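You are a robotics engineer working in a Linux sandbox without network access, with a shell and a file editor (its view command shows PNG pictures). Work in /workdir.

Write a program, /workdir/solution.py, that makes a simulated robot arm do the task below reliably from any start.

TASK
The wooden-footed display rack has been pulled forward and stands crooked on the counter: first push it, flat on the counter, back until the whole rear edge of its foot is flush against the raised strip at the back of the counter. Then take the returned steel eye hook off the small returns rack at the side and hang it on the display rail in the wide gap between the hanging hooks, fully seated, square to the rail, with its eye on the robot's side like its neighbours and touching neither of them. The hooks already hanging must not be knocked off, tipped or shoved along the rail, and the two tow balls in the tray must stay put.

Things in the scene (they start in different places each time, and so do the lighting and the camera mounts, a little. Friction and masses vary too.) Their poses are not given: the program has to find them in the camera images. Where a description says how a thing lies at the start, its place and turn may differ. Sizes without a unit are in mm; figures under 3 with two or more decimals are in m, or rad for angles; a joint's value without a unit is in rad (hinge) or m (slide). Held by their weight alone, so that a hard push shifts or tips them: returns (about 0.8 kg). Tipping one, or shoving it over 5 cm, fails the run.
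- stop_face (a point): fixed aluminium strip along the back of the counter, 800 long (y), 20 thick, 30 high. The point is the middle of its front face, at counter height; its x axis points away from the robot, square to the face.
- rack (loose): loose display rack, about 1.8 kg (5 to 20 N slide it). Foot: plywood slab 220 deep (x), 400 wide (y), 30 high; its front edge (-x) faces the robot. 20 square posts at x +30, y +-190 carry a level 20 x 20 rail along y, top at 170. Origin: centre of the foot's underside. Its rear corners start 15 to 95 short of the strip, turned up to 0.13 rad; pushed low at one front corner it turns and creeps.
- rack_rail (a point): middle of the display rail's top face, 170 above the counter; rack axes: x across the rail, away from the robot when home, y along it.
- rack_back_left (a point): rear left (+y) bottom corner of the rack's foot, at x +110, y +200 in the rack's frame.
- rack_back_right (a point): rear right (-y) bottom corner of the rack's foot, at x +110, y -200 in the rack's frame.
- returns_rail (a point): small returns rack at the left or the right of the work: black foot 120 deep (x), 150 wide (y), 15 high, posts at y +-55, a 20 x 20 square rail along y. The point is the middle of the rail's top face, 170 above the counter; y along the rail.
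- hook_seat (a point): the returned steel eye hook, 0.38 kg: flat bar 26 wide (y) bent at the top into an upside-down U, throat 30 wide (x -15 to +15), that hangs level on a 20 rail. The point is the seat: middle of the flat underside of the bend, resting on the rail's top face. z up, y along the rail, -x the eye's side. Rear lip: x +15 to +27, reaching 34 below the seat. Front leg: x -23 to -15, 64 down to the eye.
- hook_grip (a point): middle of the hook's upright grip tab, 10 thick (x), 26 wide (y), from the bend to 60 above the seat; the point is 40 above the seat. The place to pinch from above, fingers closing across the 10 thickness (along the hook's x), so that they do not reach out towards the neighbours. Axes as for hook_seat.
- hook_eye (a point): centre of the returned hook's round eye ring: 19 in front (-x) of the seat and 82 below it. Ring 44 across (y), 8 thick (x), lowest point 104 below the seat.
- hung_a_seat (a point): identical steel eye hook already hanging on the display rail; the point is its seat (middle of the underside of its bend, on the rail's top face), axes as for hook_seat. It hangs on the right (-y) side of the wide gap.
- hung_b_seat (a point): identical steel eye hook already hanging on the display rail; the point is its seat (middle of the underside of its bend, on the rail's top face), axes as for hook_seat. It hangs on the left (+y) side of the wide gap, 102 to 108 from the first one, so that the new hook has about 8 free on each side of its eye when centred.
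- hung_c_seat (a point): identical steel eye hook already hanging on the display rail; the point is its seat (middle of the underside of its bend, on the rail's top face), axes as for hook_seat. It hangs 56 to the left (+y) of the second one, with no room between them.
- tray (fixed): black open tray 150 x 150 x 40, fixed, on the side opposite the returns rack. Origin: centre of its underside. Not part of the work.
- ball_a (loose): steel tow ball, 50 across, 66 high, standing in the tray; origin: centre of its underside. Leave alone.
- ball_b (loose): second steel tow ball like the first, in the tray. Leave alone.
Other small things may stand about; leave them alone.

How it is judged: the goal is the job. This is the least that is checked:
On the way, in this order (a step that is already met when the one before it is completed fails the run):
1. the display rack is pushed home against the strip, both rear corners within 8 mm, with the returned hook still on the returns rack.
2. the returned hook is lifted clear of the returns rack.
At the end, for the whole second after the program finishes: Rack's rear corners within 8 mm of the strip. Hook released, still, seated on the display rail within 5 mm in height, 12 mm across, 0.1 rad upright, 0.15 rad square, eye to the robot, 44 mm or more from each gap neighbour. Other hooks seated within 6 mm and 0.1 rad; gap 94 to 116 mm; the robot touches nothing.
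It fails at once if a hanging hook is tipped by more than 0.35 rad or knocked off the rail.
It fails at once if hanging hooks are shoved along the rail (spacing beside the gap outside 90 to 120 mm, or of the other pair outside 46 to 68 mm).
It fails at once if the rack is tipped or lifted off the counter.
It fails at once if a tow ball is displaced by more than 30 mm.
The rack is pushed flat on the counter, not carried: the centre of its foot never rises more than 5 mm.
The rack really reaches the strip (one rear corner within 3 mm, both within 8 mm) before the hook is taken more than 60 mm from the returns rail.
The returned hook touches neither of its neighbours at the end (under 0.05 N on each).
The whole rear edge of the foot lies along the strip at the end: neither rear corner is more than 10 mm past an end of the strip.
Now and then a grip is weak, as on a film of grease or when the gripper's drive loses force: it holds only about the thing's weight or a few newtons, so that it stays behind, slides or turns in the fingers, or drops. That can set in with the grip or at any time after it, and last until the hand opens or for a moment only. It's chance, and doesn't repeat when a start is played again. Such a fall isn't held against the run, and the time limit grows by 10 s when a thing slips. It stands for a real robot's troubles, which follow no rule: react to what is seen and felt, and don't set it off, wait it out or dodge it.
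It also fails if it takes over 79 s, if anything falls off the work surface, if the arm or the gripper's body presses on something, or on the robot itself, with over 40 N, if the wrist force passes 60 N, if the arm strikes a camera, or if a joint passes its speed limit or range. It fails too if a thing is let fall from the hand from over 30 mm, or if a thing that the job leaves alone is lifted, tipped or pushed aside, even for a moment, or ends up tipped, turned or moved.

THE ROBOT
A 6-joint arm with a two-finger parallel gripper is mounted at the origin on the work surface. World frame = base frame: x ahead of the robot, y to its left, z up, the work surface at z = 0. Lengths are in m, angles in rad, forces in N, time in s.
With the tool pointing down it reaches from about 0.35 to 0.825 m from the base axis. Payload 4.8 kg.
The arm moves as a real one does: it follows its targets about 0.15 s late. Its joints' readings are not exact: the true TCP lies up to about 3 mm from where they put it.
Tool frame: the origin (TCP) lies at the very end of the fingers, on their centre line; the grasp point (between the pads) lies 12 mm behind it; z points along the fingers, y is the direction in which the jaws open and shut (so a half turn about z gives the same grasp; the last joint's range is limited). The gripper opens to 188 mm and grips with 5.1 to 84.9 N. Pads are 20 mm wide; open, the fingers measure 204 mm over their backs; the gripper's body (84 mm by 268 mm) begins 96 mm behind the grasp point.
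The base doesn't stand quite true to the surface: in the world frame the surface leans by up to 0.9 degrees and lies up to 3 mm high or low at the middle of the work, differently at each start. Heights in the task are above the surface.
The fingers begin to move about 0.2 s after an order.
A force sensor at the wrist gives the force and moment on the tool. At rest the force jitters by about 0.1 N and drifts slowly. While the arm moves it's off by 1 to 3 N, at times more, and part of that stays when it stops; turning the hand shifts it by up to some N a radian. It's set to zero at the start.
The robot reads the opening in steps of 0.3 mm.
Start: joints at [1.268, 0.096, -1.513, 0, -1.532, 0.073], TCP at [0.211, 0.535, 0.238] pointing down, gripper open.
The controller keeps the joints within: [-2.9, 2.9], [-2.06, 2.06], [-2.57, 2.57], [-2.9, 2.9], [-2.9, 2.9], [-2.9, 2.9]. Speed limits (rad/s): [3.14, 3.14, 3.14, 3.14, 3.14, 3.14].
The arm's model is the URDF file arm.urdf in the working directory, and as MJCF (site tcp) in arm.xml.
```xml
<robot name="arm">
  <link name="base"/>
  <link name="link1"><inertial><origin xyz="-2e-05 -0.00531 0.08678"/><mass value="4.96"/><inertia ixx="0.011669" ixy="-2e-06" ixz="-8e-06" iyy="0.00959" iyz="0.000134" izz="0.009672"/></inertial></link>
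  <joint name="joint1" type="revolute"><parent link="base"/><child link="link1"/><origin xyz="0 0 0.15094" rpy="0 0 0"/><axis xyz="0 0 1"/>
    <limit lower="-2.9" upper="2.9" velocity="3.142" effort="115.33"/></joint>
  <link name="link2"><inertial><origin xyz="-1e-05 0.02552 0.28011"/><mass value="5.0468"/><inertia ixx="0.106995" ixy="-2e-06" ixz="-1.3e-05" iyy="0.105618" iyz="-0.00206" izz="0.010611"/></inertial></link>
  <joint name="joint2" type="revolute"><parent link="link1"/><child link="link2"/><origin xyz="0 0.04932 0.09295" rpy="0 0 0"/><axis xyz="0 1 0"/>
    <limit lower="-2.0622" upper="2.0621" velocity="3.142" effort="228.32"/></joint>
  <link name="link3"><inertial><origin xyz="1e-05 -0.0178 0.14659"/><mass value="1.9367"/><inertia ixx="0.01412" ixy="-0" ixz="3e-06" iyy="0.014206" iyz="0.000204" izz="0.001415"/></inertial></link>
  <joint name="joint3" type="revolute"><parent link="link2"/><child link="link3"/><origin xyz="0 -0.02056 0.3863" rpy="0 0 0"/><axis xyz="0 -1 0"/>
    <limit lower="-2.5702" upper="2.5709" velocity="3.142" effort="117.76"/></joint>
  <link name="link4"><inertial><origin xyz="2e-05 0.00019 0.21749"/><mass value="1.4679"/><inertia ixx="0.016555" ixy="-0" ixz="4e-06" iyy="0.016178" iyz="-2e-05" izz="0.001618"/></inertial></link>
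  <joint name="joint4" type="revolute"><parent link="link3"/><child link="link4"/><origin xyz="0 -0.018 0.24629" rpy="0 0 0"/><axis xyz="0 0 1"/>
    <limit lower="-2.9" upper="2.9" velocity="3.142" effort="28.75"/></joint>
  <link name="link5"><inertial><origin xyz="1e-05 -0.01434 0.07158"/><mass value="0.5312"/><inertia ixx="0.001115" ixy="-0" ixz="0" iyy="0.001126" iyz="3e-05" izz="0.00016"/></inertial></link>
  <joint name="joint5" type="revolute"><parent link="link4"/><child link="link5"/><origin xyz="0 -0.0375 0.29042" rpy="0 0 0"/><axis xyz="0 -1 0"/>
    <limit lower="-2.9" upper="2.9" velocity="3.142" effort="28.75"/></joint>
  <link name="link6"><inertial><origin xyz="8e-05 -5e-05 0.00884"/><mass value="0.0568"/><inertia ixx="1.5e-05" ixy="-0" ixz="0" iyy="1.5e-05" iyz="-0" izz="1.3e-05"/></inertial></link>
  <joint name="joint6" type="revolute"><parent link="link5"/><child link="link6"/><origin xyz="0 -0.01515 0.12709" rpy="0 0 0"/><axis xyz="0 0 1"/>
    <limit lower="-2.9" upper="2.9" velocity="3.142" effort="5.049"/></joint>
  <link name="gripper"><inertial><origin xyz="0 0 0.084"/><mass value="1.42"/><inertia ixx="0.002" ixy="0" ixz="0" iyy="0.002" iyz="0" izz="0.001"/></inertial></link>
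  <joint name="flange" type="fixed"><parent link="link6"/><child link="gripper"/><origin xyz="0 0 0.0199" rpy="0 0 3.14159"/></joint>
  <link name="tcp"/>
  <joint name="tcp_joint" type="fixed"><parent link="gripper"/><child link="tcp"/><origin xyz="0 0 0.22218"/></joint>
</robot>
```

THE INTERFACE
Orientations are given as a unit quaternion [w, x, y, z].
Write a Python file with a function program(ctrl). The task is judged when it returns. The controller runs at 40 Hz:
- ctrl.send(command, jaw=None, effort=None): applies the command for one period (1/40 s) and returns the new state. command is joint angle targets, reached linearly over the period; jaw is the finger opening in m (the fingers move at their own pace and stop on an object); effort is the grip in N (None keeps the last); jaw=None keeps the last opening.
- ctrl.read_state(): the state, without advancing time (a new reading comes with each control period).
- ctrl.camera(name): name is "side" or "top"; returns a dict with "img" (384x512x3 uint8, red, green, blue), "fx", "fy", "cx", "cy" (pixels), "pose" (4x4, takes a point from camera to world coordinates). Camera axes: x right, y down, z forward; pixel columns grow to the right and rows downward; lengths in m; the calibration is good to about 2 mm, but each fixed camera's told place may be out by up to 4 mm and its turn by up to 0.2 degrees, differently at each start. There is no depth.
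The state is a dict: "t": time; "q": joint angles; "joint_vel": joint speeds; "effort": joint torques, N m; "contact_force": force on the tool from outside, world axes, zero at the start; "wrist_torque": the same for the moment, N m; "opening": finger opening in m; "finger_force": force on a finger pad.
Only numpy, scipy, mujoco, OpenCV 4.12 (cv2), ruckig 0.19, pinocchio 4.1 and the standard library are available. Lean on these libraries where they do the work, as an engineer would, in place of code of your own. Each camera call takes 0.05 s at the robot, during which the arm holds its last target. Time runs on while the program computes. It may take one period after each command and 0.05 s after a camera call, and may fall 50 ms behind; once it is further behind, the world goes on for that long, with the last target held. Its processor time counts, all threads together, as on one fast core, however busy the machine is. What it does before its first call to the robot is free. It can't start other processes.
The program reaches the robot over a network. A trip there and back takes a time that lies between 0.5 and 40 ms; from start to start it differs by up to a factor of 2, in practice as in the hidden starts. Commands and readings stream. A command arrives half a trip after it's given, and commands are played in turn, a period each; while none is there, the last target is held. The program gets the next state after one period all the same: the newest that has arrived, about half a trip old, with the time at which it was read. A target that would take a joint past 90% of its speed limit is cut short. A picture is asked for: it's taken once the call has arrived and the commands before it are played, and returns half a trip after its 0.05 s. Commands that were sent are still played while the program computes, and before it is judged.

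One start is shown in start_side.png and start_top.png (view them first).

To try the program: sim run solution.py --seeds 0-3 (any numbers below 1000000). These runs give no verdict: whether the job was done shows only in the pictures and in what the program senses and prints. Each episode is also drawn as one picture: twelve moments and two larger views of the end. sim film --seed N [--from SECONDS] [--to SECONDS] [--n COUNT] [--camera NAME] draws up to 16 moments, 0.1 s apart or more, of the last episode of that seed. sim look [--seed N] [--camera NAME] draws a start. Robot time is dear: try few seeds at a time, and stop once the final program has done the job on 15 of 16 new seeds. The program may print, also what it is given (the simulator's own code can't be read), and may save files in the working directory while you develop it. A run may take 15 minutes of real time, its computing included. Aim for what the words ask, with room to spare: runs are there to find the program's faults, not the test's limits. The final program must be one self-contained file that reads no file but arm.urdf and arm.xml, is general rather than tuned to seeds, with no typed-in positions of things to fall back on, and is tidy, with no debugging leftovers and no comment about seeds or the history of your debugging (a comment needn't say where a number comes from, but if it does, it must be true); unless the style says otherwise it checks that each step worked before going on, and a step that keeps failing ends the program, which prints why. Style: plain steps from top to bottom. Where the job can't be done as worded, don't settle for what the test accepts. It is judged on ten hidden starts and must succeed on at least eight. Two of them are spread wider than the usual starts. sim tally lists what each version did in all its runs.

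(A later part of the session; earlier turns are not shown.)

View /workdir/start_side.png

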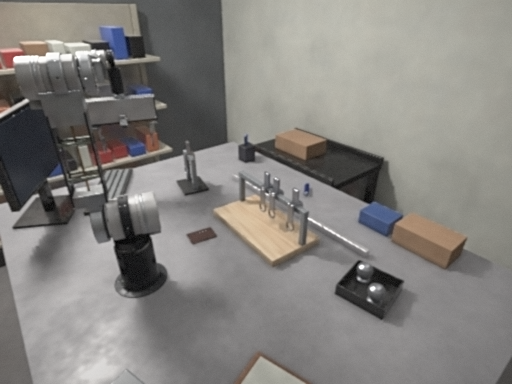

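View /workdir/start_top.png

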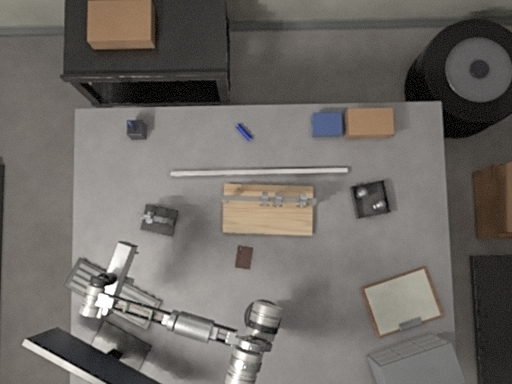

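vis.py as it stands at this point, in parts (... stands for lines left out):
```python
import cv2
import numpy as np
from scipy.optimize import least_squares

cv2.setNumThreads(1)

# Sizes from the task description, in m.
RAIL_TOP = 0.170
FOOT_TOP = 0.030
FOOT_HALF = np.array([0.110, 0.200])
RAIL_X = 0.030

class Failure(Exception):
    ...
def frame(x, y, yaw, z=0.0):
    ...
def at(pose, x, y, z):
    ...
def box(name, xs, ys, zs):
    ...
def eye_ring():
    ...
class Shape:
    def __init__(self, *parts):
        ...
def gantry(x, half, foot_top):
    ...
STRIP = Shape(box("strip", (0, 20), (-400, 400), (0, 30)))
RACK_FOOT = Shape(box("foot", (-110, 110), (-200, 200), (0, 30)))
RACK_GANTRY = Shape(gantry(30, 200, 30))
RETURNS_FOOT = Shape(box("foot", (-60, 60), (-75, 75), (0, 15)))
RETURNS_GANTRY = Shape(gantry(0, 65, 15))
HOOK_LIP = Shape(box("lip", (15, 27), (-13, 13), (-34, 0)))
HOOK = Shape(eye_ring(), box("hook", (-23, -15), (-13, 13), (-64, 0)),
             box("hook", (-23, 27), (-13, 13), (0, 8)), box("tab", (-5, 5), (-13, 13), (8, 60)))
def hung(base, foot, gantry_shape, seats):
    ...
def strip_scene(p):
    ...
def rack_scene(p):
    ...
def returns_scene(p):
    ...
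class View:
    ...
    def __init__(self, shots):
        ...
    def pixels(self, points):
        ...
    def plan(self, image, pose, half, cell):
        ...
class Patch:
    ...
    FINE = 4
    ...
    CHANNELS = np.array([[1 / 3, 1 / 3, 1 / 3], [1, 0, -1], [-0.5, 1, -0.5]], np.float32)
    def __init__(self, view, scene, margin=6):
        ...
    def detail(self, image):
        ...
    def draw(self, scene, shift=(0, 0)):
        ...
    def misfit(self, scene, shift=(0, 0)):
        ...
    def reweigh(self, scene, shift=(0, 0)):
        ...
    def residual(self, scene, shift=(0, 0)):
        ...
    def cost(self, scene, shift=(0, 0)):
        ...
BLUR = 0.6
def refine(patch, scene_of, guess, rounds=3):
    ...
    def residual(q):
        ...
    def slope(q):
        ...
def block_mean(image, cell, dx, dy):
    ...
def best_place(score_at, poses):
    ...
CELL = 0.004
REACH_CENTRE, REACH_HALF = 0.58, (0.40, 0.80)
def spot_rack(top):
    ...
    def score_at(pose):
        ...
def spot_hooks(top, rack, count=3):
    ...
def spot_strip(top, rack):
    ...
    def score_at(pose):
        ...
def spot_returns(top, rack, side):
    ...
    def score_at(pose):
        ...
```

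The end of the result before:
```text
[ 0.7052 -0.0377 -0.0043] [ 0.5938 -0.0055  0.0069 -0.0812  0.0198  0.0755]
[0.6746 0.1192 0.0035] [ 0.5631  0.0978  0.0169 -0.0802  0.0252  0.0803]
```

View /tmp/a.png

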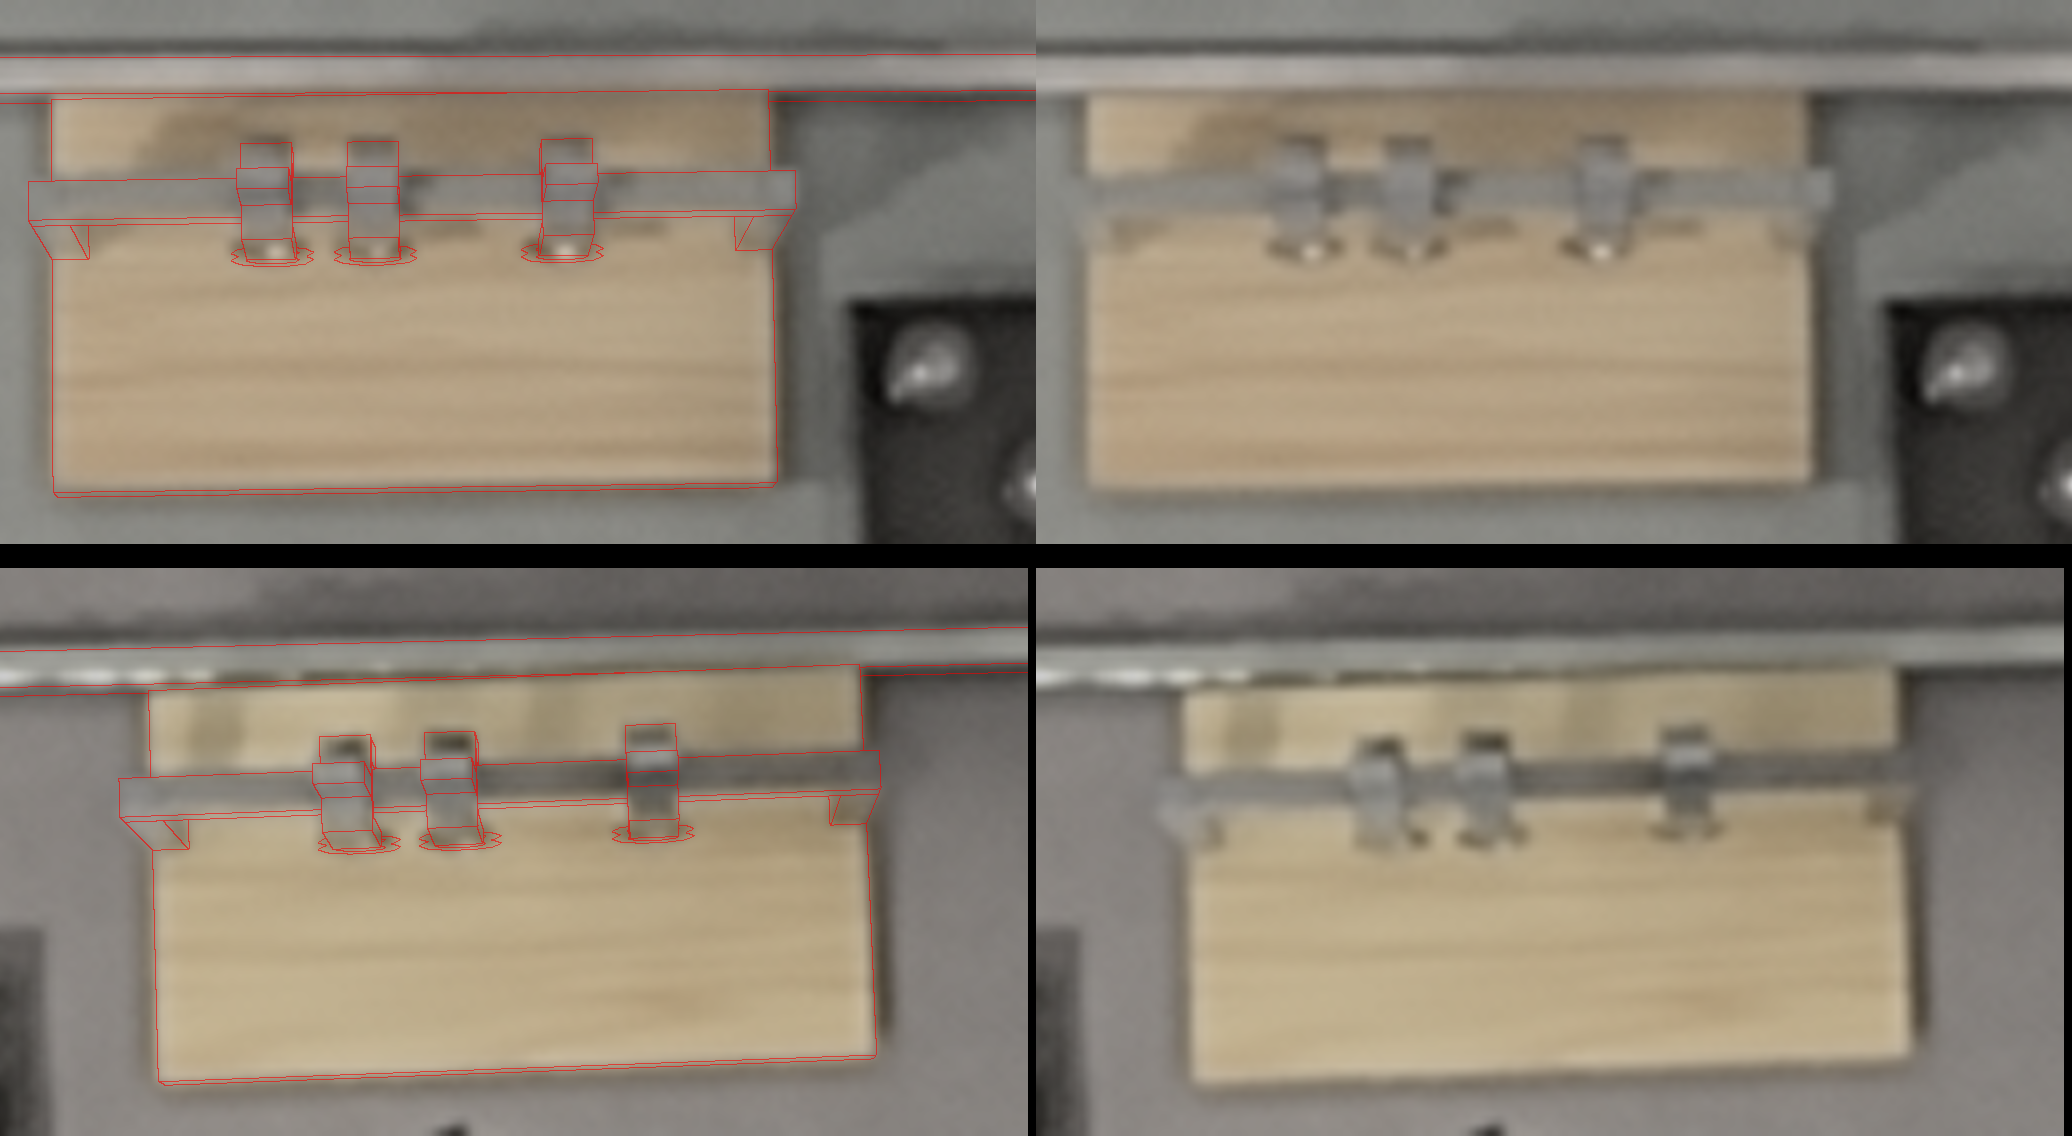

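```bash
cd /workdir; python - <<'E'
v=open('vis.py').read()
v=v.replace("import cv2\nimport numpy as np\nfrom scipy.optimize import least_squares\n","import cv2\nimport numpy as np\nimport pinocchio as pin\nfrom ruckig import InputParameter, Ruckig, Trajectory\nfrom scipy.optimize import least_squares\n")
open('vis.py','w').write(v)
E
cat > body.py <<'E'


# ---------------------------------------------------------------- finding things

def fit(view, scene_of, guess):
    return refine(Patch(view, scene_of(guess)), scene_of, guess)


def find_rack_and_strip(top):
    score, rough = spot_rack(top)
    if score < 0.4:
        raise Failure("the display rack is not to be seen")
    rack = fit(top, rack_scene, np.r_[rough, spot_hooks(top, rough)])
    score, rough = spot_strip(top, rack)
    if score < 0.03:
        raise Failure("the strip is not to be seen")
    return rack, fit(top, strip_scene, rough)


def fit_returns(top, rough):
    """The returns rack with its hook, and the share of the picture's detail that they explain."""
    patch = Patch(top, returns_scene([*rough, 0]))
    hook = min(np.arange(-0.03, 0.031, 0.005), key=lambda y: patch.cost(returns_scene([*rough, y])))
    returns = refine(patch, returns_scene, [*rough, hook])
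    return 1 - np.sum(patch.misfit(returns_scene(returns)) ** 2) / np.sum(patch.target ** 2), returns


def find_returns(top, rack):
    """The returns rack is on one side and the tray on the other: take the side that fits better."""
    fits = [fit_returns(top, spot_returns(top, rack, side)[1]) for side in (1, -1)]
    share, returns = max(fits, key=lambda f: f[0])
    if share < 0.5:
        raise Failure("the returns rack is not to be seen")
    return returns


def refit_rack(top, rack, strip):
    """The rack fitted again, near the strip."""
    def scene_of(p):
        return strip_scene(strip) + rack_scene(p)
    return refine(Patch(top, rack_scene(rack) + strip_scene(strip)), scene_of, rack)


def corner_gaps(rack, strip):
    """Distance of the rear left and the rear right corner from the strip."""
    in_strip = np.linalg.inv(frame(*strip)) @ frame(*rack[:3])
    return np.array([-at(in_strip, FOOT_HALF[0], y, 0)[0] for y in (FOOT_HALF[1], -FOOT_HALF[1])])


# ---------------------------------------------------------------- the arm

DT = 1 / 40
OPEN = 0.188
PAD_HALF = 0.010


class Arm:
    """Moves the tool pointing down. A pose is [x, y, z, yaw], yaw being the direction of the jaws."""

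    def __init__(self, ctrl):
        self.ctrl = ctrl
        self.model = pin.buildModelFromUrdf("arm.urdf")
        self.data = self.model.createData()
        self.tcp = self.model.getFrameId("tcp")
        self.limit = self.model.upperPositionLimit - 0.03
        self.state = ctrl.read_state()
        self.q = np.array(self.state["q"])
        placement = self.placement(self.q)
        self.target = np.r_[placement.translation, np.arctan2(placement.rotation[1, 1], placement.rotation[0, 1])]
        self.zero = np.zeros(3)

    def placement(self, q):
        pin.forwardKinematics(self.model, self.data, np.asarray(q))
        return pin.updateFramePlacement(self.model, self.data, self.tcp)

    @property
    def position(self):
        return self.placement(self.state["q"]).translation.copy()

    @property
    def force(self):
        return self.state["contact_force"] - self.zero

    def solve(self, pose):
        """Joint angles for a pose. At a joint's limit the tool leans rather than leave its place."""
        c, s = np.cos(pose[3]), np.sin(pose[3])
        turn = np.array([[-s, c, 0], [c, s, 0], [0, 0, -1]])
        weight = np.array([1, 1, 1, 0.03, 0.03, 0.03])
        q, free = self.q.copy(), np.ones(6, bool)
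        for _ in range(6):
            now = self.placement(q)
            error = weight * np.r_[pose[:3] - now.translation, pin.log3(turn @ now.rotation.T)]
            jac = weight[:, None] * pin.computeFrameJacobian(self.model, self.data, q, self.tcp, pin.LOCAL_WORLD_ALIGNED)
            q[free] += np.linalg.lstsq(jac[:, free], error, rcond=None)[0]
            free &= np.abs(q) < self.limit
            q = np.clip(q, -self.limit, self.limit)
        if np.linalg.norm(error[:3]) > 0.001:
            raise Failure(f"the place {np.round(pose[:3], 3)} is out of reach")
        return q

    def step(self, pose=None, jaw=None, effort=None):
        if pose is not None:
            self.q, self.target = self.solve(pose), np.array(pose)
        self.state = self.ctrl.send(self.q, jaw, effort)

    def wait(self, seconds):
        """Hold still; returns the mean force of the last quarter second."""
        readings = []
        for _ in range(round(seconds / DT)):
            self.step()
            readings.append(self.force)
        return np.mean(readings[-10:], axis=0)

    def tare(self):
        self.zero = self.zero + self.wait(0.5)

    def move(self, goal, speed=0.5, accel=1.2, until=None):
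        """Go to a pose in a straight line. Returns True if it was cut short by the condition."""
        start, way = self.target, np.asarray(goal) - self.target
        length = max(np.linalg.norm(way[:3]), 0.25 * abs(way[3]), 1e-6)
        plan, path = InputParameter(1), Trajectory(1)
        plan.current_position, plan.target_position = [0], [length]
        plan.max_velocity, plan.max_acceleration, plan.max_jerk = [speed], [accel], [8 * accel]
        Ruckig(1).calculate(plan, path)
        for t in np.arange(DT, path.duration + DT, DT):
            self.step(start + way * path.at_time(min(t, path.duration))[0][0] / length)
            if until and until():
                return True
        return False

    def shift(self, way, **options):
        return self.move(self.target + np.r_[way, 0], **options)

    def rise_to(self, z, **options):
        return self.shift([0, 0, z - self.target[2]], **options)

    def touch(self, direction, reach, speed=0.012, firm=2.0):
        """Creep along a direction until something resists. Returns where the TCP was then, or None."""
        felt = [0.0]

        def resisted():
            felt.append(-self.force @ direction)
            return min(felt[-2:]) > firm

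        if not self.shift(np.multiply(direction, reach), speed=speed, accel=0.2, until=resisted):
            return None
        return self.position

    def set_jaw(self, opening):
        self.step(jaw=opening)
        for _ in range(round(2.0 / DT)):
            if abs(self.state["opening"] - opening) < 0.002:
                return
            self.step()
        raise Failure("the fingers do not reach their opening")

    def look(self, camera="top"):
        view = View([self.ctrl.camera(camera) for _ in range(3)])
        self.state = self.ctrl.read_state()
        return view


# ---------------------------------------------------------------- the steps

UP = np.array([0, 0, 1.0])
TRAVEL_Z = 0.27         # fingertips clear the hooks' tabs
LOOKOUT_X = 0.34        # the arm hides nothing from the top camera
ACROSS = -np.pi / 2     # jaws along y
PUSH_Z = 0.015
PUSH_FORCE = 30.0
GRIP_Z = 0.024          # fingertips above the hook's seat
GRIP_FORCE = 60.0
GRIP_OPENING = 0.044
TAB = 0.010
PLAY = 0.005            # between the rail and each side of a hook's throat


def go_and_look(arm, y, yaw):
    arm.move([LOOKOUT_X, y, TRAVEL_Z, yaw])
    arm.wait(0.2)
    return arm.look()


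def push_rack(arm, rack, strip):
    """Push the foot home with both spread fingers. Returns a point of its front edge, by touch."""
    foot, (ahead, left, _) = frame(*rack[:3]), frame(*strip)[:3, :3].T
    yaw = ACROSS + strip[2]
    standoff = PAD_HALF + 0.018 + OPEN / 2 * abs(np.sin(rack[2] - strip[2]))
    start = at(foot, -FOOT_HALF[0], 0, 0) - standoff * ahead
    arm.step(jaw=OPEN)
    arm.move([*start[:2], TRAVEL_Z, yaw])
    arm.rise_to(FOOT_TOP + 0.025)
    arm.tare()
    if arm.rise_to(PUSH_Z, speed=0.05, until=lambda: arm.force[2] > 5):
        raise Failure("something is in the way in front of the rack")
    home = at(frame(*strip), -2 * FOOT_HALF[0] - PAD_HALF, 0, 0)

    def press(turn_rate=0.0):
        """One period of pushing, giving way sideways and upwards so that the fingers do not pin the foot."""
        force, to_go = arm.force, (home - arm.position) @ ahead
        if to_go < -0.025:
            raise Failure("the rack met no strip")
        fastest = np.interp(to_go, [0.010, 0.025], [0.012, 0.035])
        forward = np.clip(0.0015 * (PUSH_FORCE + force @ ahead), -0.02, fastest)
        velocity = forward * ahead + 0.0006 * (force @ left) * left
        if force @ ahead < -3:
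            velocity += 0.0008 * (force[2] - 2) * UP
        arm.step(arm.target + DT * np.r_[velocity, turn_rate])

    deadline = arm.state["t"] + 12
    while -arm.force @ ahead < PUSH_FORCE - 3:
        if arm.state["t"] > deadline:
            raise Failure("the rack did not come to a stop")
        press()

    # Leaning on each finger in turn brings home whichever corner lags.
    for turn, seconds in ((0.04, 0.5), (0, 0.3), (-0.08, 0.8), (0, 0.3), (0.04, 0.4)):
        for _ in range(round(seconds / DT)):
            press(turn / seconds)
    arm.wait(0.2)
    edge = arm.position + PAD_HALF * ahead
    arm.move([*(edge - 0.035 * ahead)[:2], PUSH_Z + 0.005, yaw], speed=0.1)
    arm.rise_to(FOOT_TOP + 0.04)
    return edge


def push_rack_home(arm, rack, strip):
    """Push until the picture shows both rear corners at the strip. Returns the rack and its front edge."""
    for _ in range(3):
        edge = push_rack(arm, rack, strip)
        arm.step(jaw=0.0)
        top = go_and_look(arm, rack[1], ACROSS)
        rack = refit_rack(top, np.r_[spot_rack(top)[1], rack[3:]], strip)
        gaps = corner_gaps(rack, strip)
        print(f"rear corners {np.round(gaps * 1000, 1)} mm from the strip")
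        if gaps.max() < 0.0035:
            return rack, edge
    raise Failure("the rack does not go flush against the strip")


def measure_camera_offset(arm, rack, edge, side, yaw):
    """What to add to a place seen by the top camera to get the arm's own coordinates for it.

    Depth comes from the pushed edge, height and sideways place from touching one end of the rail."""
    foot = frame(*rack[:3])
    ahead, left = foot[:3, 0], foot[:3, 1]
    offset = (edge - at(foot, -FOOT_HALF[0], 0, 0)) @ ahead * ahead
    end = at(foot, RAIL_X, side * FOOT_HALF[1], RAIL_TOP) + offset
    outward = side * left

    arm.set_jaw(0.0)
    arm.move([*(end - 0.008 * outward)[:2], TRAVEL_Z, yaw])
    arm.rise_to(RAIL_TOP + 0.014)
    arm.tare()
    on_top = arm.touch(-UP, 0.03)
    if on_top is None:
        raise Failure("the fingers did not find the top of the rail")
    arm.rise_to(on_top[2] + 0.008)
    arm.shift((0.008 + PAD_HALF + 0.016) * outward)
    arm.rise_to(on_top[2] - 0.012)
    arm.tare()
    at_end = arm.touch(-outward, 0.035, firm=1.2)
    if at_end is None:
        raise Failure("the fingers did not find the end of the rail")
    arm.shift(0.012 * outward)
    arm.step(jaw=GRIP_OPENING)
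    arm.rise_to(TRAVEL_Z)
    return offset + ((at_end - end) @ outward - PAD_HALF) * outward + (on_top[2] - RAIL_TOP) * UP


def holding(arm):
    return abs(arm.state["opening"] - TAB) < 0.004


def pinch_tab(arm, seat, yaw):
    """Come down over the hook with the given seat and close on its tab. Returns whether it is held."""
    arm.set_jaw(GRIP_OPENING)
    arm.move([*seat[:2], TRAVEL_Z, yaw])
    arm.rise_to(seat[2] + 0.075)
    arm.tare()
    if arm.rise_to(seat[2] + GRIP_Z, speed=0.05, until=lambda: arm.force[2] > 4):
        return False
    arm.tare()
    for opening in np.linspace(GRIP_OPENING, 0, 24):
        arm.step(jaw=opening, effort=GRIP_FORCE)
    arm.wait(0.4)
    return holding(arm)


def lift_hook(arm, height):
    """Lift the pinched hook. Returns whether it came along."""
    start = arm.target[2]
    arm.rise_to(start + 0.012, speed=0.04, accel=0.3)
    weight = -arm.wait(0.4)[2]
    print(f"felt weight {weight:.1f} N")
    if weight < 2.0:
        return False
    return not arm.rise_to(start + height, speed=0.25, accel=0.6, until=lambda: not holding(arm))


def hang_hook(arm, seat, ahead, yaw):
    """Bring the held hook up to the rail from the front and lower it on. Returns whether it is seated."""
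    def lost():
        return not holding(arm)

    front = seat - 0.05 * ahead
    if arm.move([*front[:2], arm.target[2], yaw], speed=0.4, accel=0.8, until=lost):
        return False
    # At this height the lip passes over the rail even if the tab has slid, and the eye meets its front.
    if arm.move([*(seat - 0.012 * ahead)[:2], seat[2] + GRIP_Z + 0.072, yaw], speed=0.2, accel=0.8, until=lost):
        return False
    arm.tare()
    contact = arm.touch(ahead, 0.03, firm=1.0)
    if contact is None or lost():
        return False
    print("DBG x", (contact - seat) @ ahead - PLAY)
    arm.shift(((contact - arm.target[:3]) @ ahead - PLAY) * ahead)
    arm.wait(0.2)
    arm.rise_to(seat[2] + GRIP_Z + 0.012, speed=0.04, accel=0.3, until=lambda: arm.force[2] > 2.5)
    contact = arm.position if arm.force[2] > 2.5 else arm.touch(-UP, 0.03, firm=2.5)
    print("DBG z", contact - seat - GRIP_Z * UP, arm.wait(0.3))
    return contact is not None and not lost()


def let_go(arm):
    arm.set_jaw(GRIP_OPENING)
    arm.rise_to(max(TRAVEL_Z, arm.target[2]), speed=0.25)


def run(ctrl):
    arm = Arm(ctrl)

    # 1. Find the rack, the strip and the returned hook.
    arm.move([*arm.target[:2], TRAVEL_Z, ACROSS])
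    top = arm.look()
    rack, strip = find_rack_and_strip(top)
    returns = find_returns(top, rack)
    side = np.sign(returns[1] - rack[1])
    along = 0.0 if side > 0 else -np.pi  # jaws along x, the way round that keeps the last joint in range
    print("DBG", rack, strip, returns)

    # 2. Push the rack home.
    rack, edge = push_rack_home(arm, rack, strip)

    # 3. Tie the camera to the arm by touch, at the rail's end away from the returns rack.
    offset = measure_camera_offset(arm, rack, edge, -side, along + rack[2])
    print("DBG off", offset, arm.state["t"])

    # 4. Take the hook and hang it.
    seat = at(frame(*returns[:3]), 0, returns[3], RAIL_TOP) + offset
    if not (pinch_tab(arm, seat, along + returns[2]) and lift_hook(arm, 0.14)):
        raise Failure("no grip")
    foot = frame(*rack[:3])
    middle = (rack[3] + rack[4]) / 2
    if not hang_hook(arm, at(foot, RAIL_X, middle, RAIL_TOP) + offset, foot[:3, 0], along + rack[2]):
        raise Failure("not hung")
    let_go(arm)
    top = go_and_look(arm, rack[1], along)
    arm.look("side")
    final = refit_rack(top, np.r_[rack, middle], strip)
    print("DBG final", final - np.r_[rack, middle], final[6] - final[3], final[4] - final[6], corner_gaps(final, strip))


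def program(ctrl):
    try:
        run(ctrl)
    except Failure as failure:
        print("Stopped:", failure)
E
cat > wrap.py <<'E'


import pickle as _pk, sys as _sys
np.set_printoptions(precision=4,suppress=True,linewidth=170)
_program=program; _L=[]; _step=Arm.step
def _logged(self,*a,**k):
    _step(self,*a,**k); f=_sys._getframe(1)
    while f.f_code.co_name in('wait','move','shift','rise_to','tare','set_jaw','press','touch'): f=f.f_back
    pl=self.placement(self.state['q']); yaw=np.arctan2(pl.rotation[1,1],pl.rotation[0,1]); yaw+=2*np.pi*round((self.target[3]-yaw)/2/np.pi)
    _L.append(dict(self.state,tag=f.f_code.co_name[:9],target=self.target.copy(),pose=np.r_[pl.translation,yaw]))
Arm.step=_logged
class _Proxy:
    def __init__(s,c): s.c=c; s.shots=[]; s.send=c.send; s.read_state=c.read_state
    def camera(s,n): r=s.c.camera(n); s.shots.append((n,s.c.read_state()['t'],r)); return r
def program(ctrl):
    p=_Proxy(ctrl)
    try: _program(p)
    finally:
        name='data/r_%05d.pkl'%(abs(p.shots[0][2]['pose'][0,3])*1e7%1e5); print('log',name); _pk.dump((_L,p.shots),open(name,'wb'))
E
cat vis.py body.py wrap.py > dev.py; sim run dev.py --seeds 0-3
```

```text
seed 0: ran (45.88 s, 1.58 s of it while the program computed)
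  peaks (forces smoothed over 0.04 s; joint_speed as a share of its limit): {'wrist_N': 33.08, 'joint_speed': 0.77}
  printed:
    DBG [ 0.5275 -0.0056  0.025  -0.0816  0.0211  0.0748] [ 0.7053 -0.0365 -0.0032] [ 0.4213  0.4142 -0.0384  0.0144]
    rear corners [ 3.2 -0.7] mm from the strip
    DBG off [-0.0033 -0.0036 -0.0008] 24.0667
    felt weight 3.9 N
    DBG x 0.0016108947528634563
    DBG z [ 0.0018 -0.     -0.004 ] [-2.1088  1.2062 11.1618]
    DBG final [ 0.003  -0.0003 -0.007   0.0014 -0.0001  0.0033 -0.0013] 0.0485502795614445 0.052513910663431876 [-0.0012 -0.0023]
    log data/r_12536.pkl
seed 1: ran (46.7 s, 1.73 s of it while the program computed)
  peaks (forces smoothed over 0.04 s; joint_speed as a share of its limit): {'wrist_N': 37.22, 'joint_speed': 0.68}
  printed:
    DBG [ 0.523   0.1011  0.0873 -0.0801  0.0242  0.079 ] [0.6749 0.1203 0.0059] [ 0.5495 -0.3334 -0.1196  0.0012]
    rear corners [-3.  -0.4] mm from the strip
    DBG off [ 0.0025 -0.0104 -0.0032] 25.6
    felt weight 3.9 N
    DBG x 0.0032653179914956783
    DBG z [ 0.0034  0.0001 -0.0009] [-2.6296  0.926  12.0996]
    DBG final [ 0.0006  0.      0.002   0.0002  0.0002  0.0011 -0.0004] 0.05208732472977792 0.053332983858896114 [-0.0032 -0.0013]
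    log data/r_37649.pkl
seed 2: ran (44.68 s, 1.47 s of it while the program computed)
  peaks (forces smoothed over 0.04 s; joint_speed as a share of its limit): {'wrist_N': 35.04, 'joint_speed': 0.79}
  printed:
    DBG [ 0.4572 -0.0709 -0.0823 -0.1122 -0.0098  0.0451] [ 0.6333 -0.0796 -0.0019] [ 0.5233 -0.4832 -0.1608 -0.0007]
    rear corners [0.2 1.1] mm from the strip
    DBG off [-0.0078 -0.0017 -0.001 ] 24.3417
    felt weight 4.0 N
    DBG x 0.001618679308158467
    DBG z [ 0.0018 -0.0001  0.0043] [-2.228   0.7825 11.6993]
    DBG final [ 0.0003  0.     -0.0012  0.0015  0.0005 -0.0001 -0.0011] 0.04863750042078112 0.052812701718089994 [-0.0003  0.001 ]
    log data/r_93331.pkl
seed 3: ran (46.3 s, 1.61 s of it while the program computed)
  peaks (forces smoothed over 0.04 s; joint_speed as a share of its limit): {'wrist_N': 34.94, 'joint_speed': 0.73}
  printed:
    DBG [ 0.5364 -0.0651 -0.0044 -0.0575  0.0473  0.1025] [ 0.7019 -0.0235  0.0012] [ 0.3922  0.3948 -0.1057 -0.0006]
    rear corners [2.8 1.7] mm from the strip
    DBG off [ 0.0008  0.0043 -0.0034] 25.1417
    felt weight 3.9 N
    DBG x -0.0005446306211270777
    DBG z [-0.0005 -0.0001  0.0014] [-0.5889  0.3343 10.0783]
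    DBG final [ 0.0005  0.0004  0.0003  0.0012 -0.0002 -0.     -0.0008] 0.051254098628659185 0.053851059324055026 [0.0024 0.0012]
    log data/r_48550.pkl
seed 0 drawn, picture: /workdir/pics/film_22_0.png
seed 1 drawn, picture: /workdir/pics/film_22_1.png
seed 2 drawn, picture: /workdir/pics/film_22_2.png
seed 3 drawn, picture: /workdir/pics/film_22_3.png
4 run
```

View /workdir/pics/film_22_0.png

```bash
cd /workdir; python plot.py data/r_12536.pkl /tmp/a.png 0 25; python plot.py data/r_12536.pkl /tmp/b.png 24 50
```

View /tmp/a.png

View /tmp/b.png

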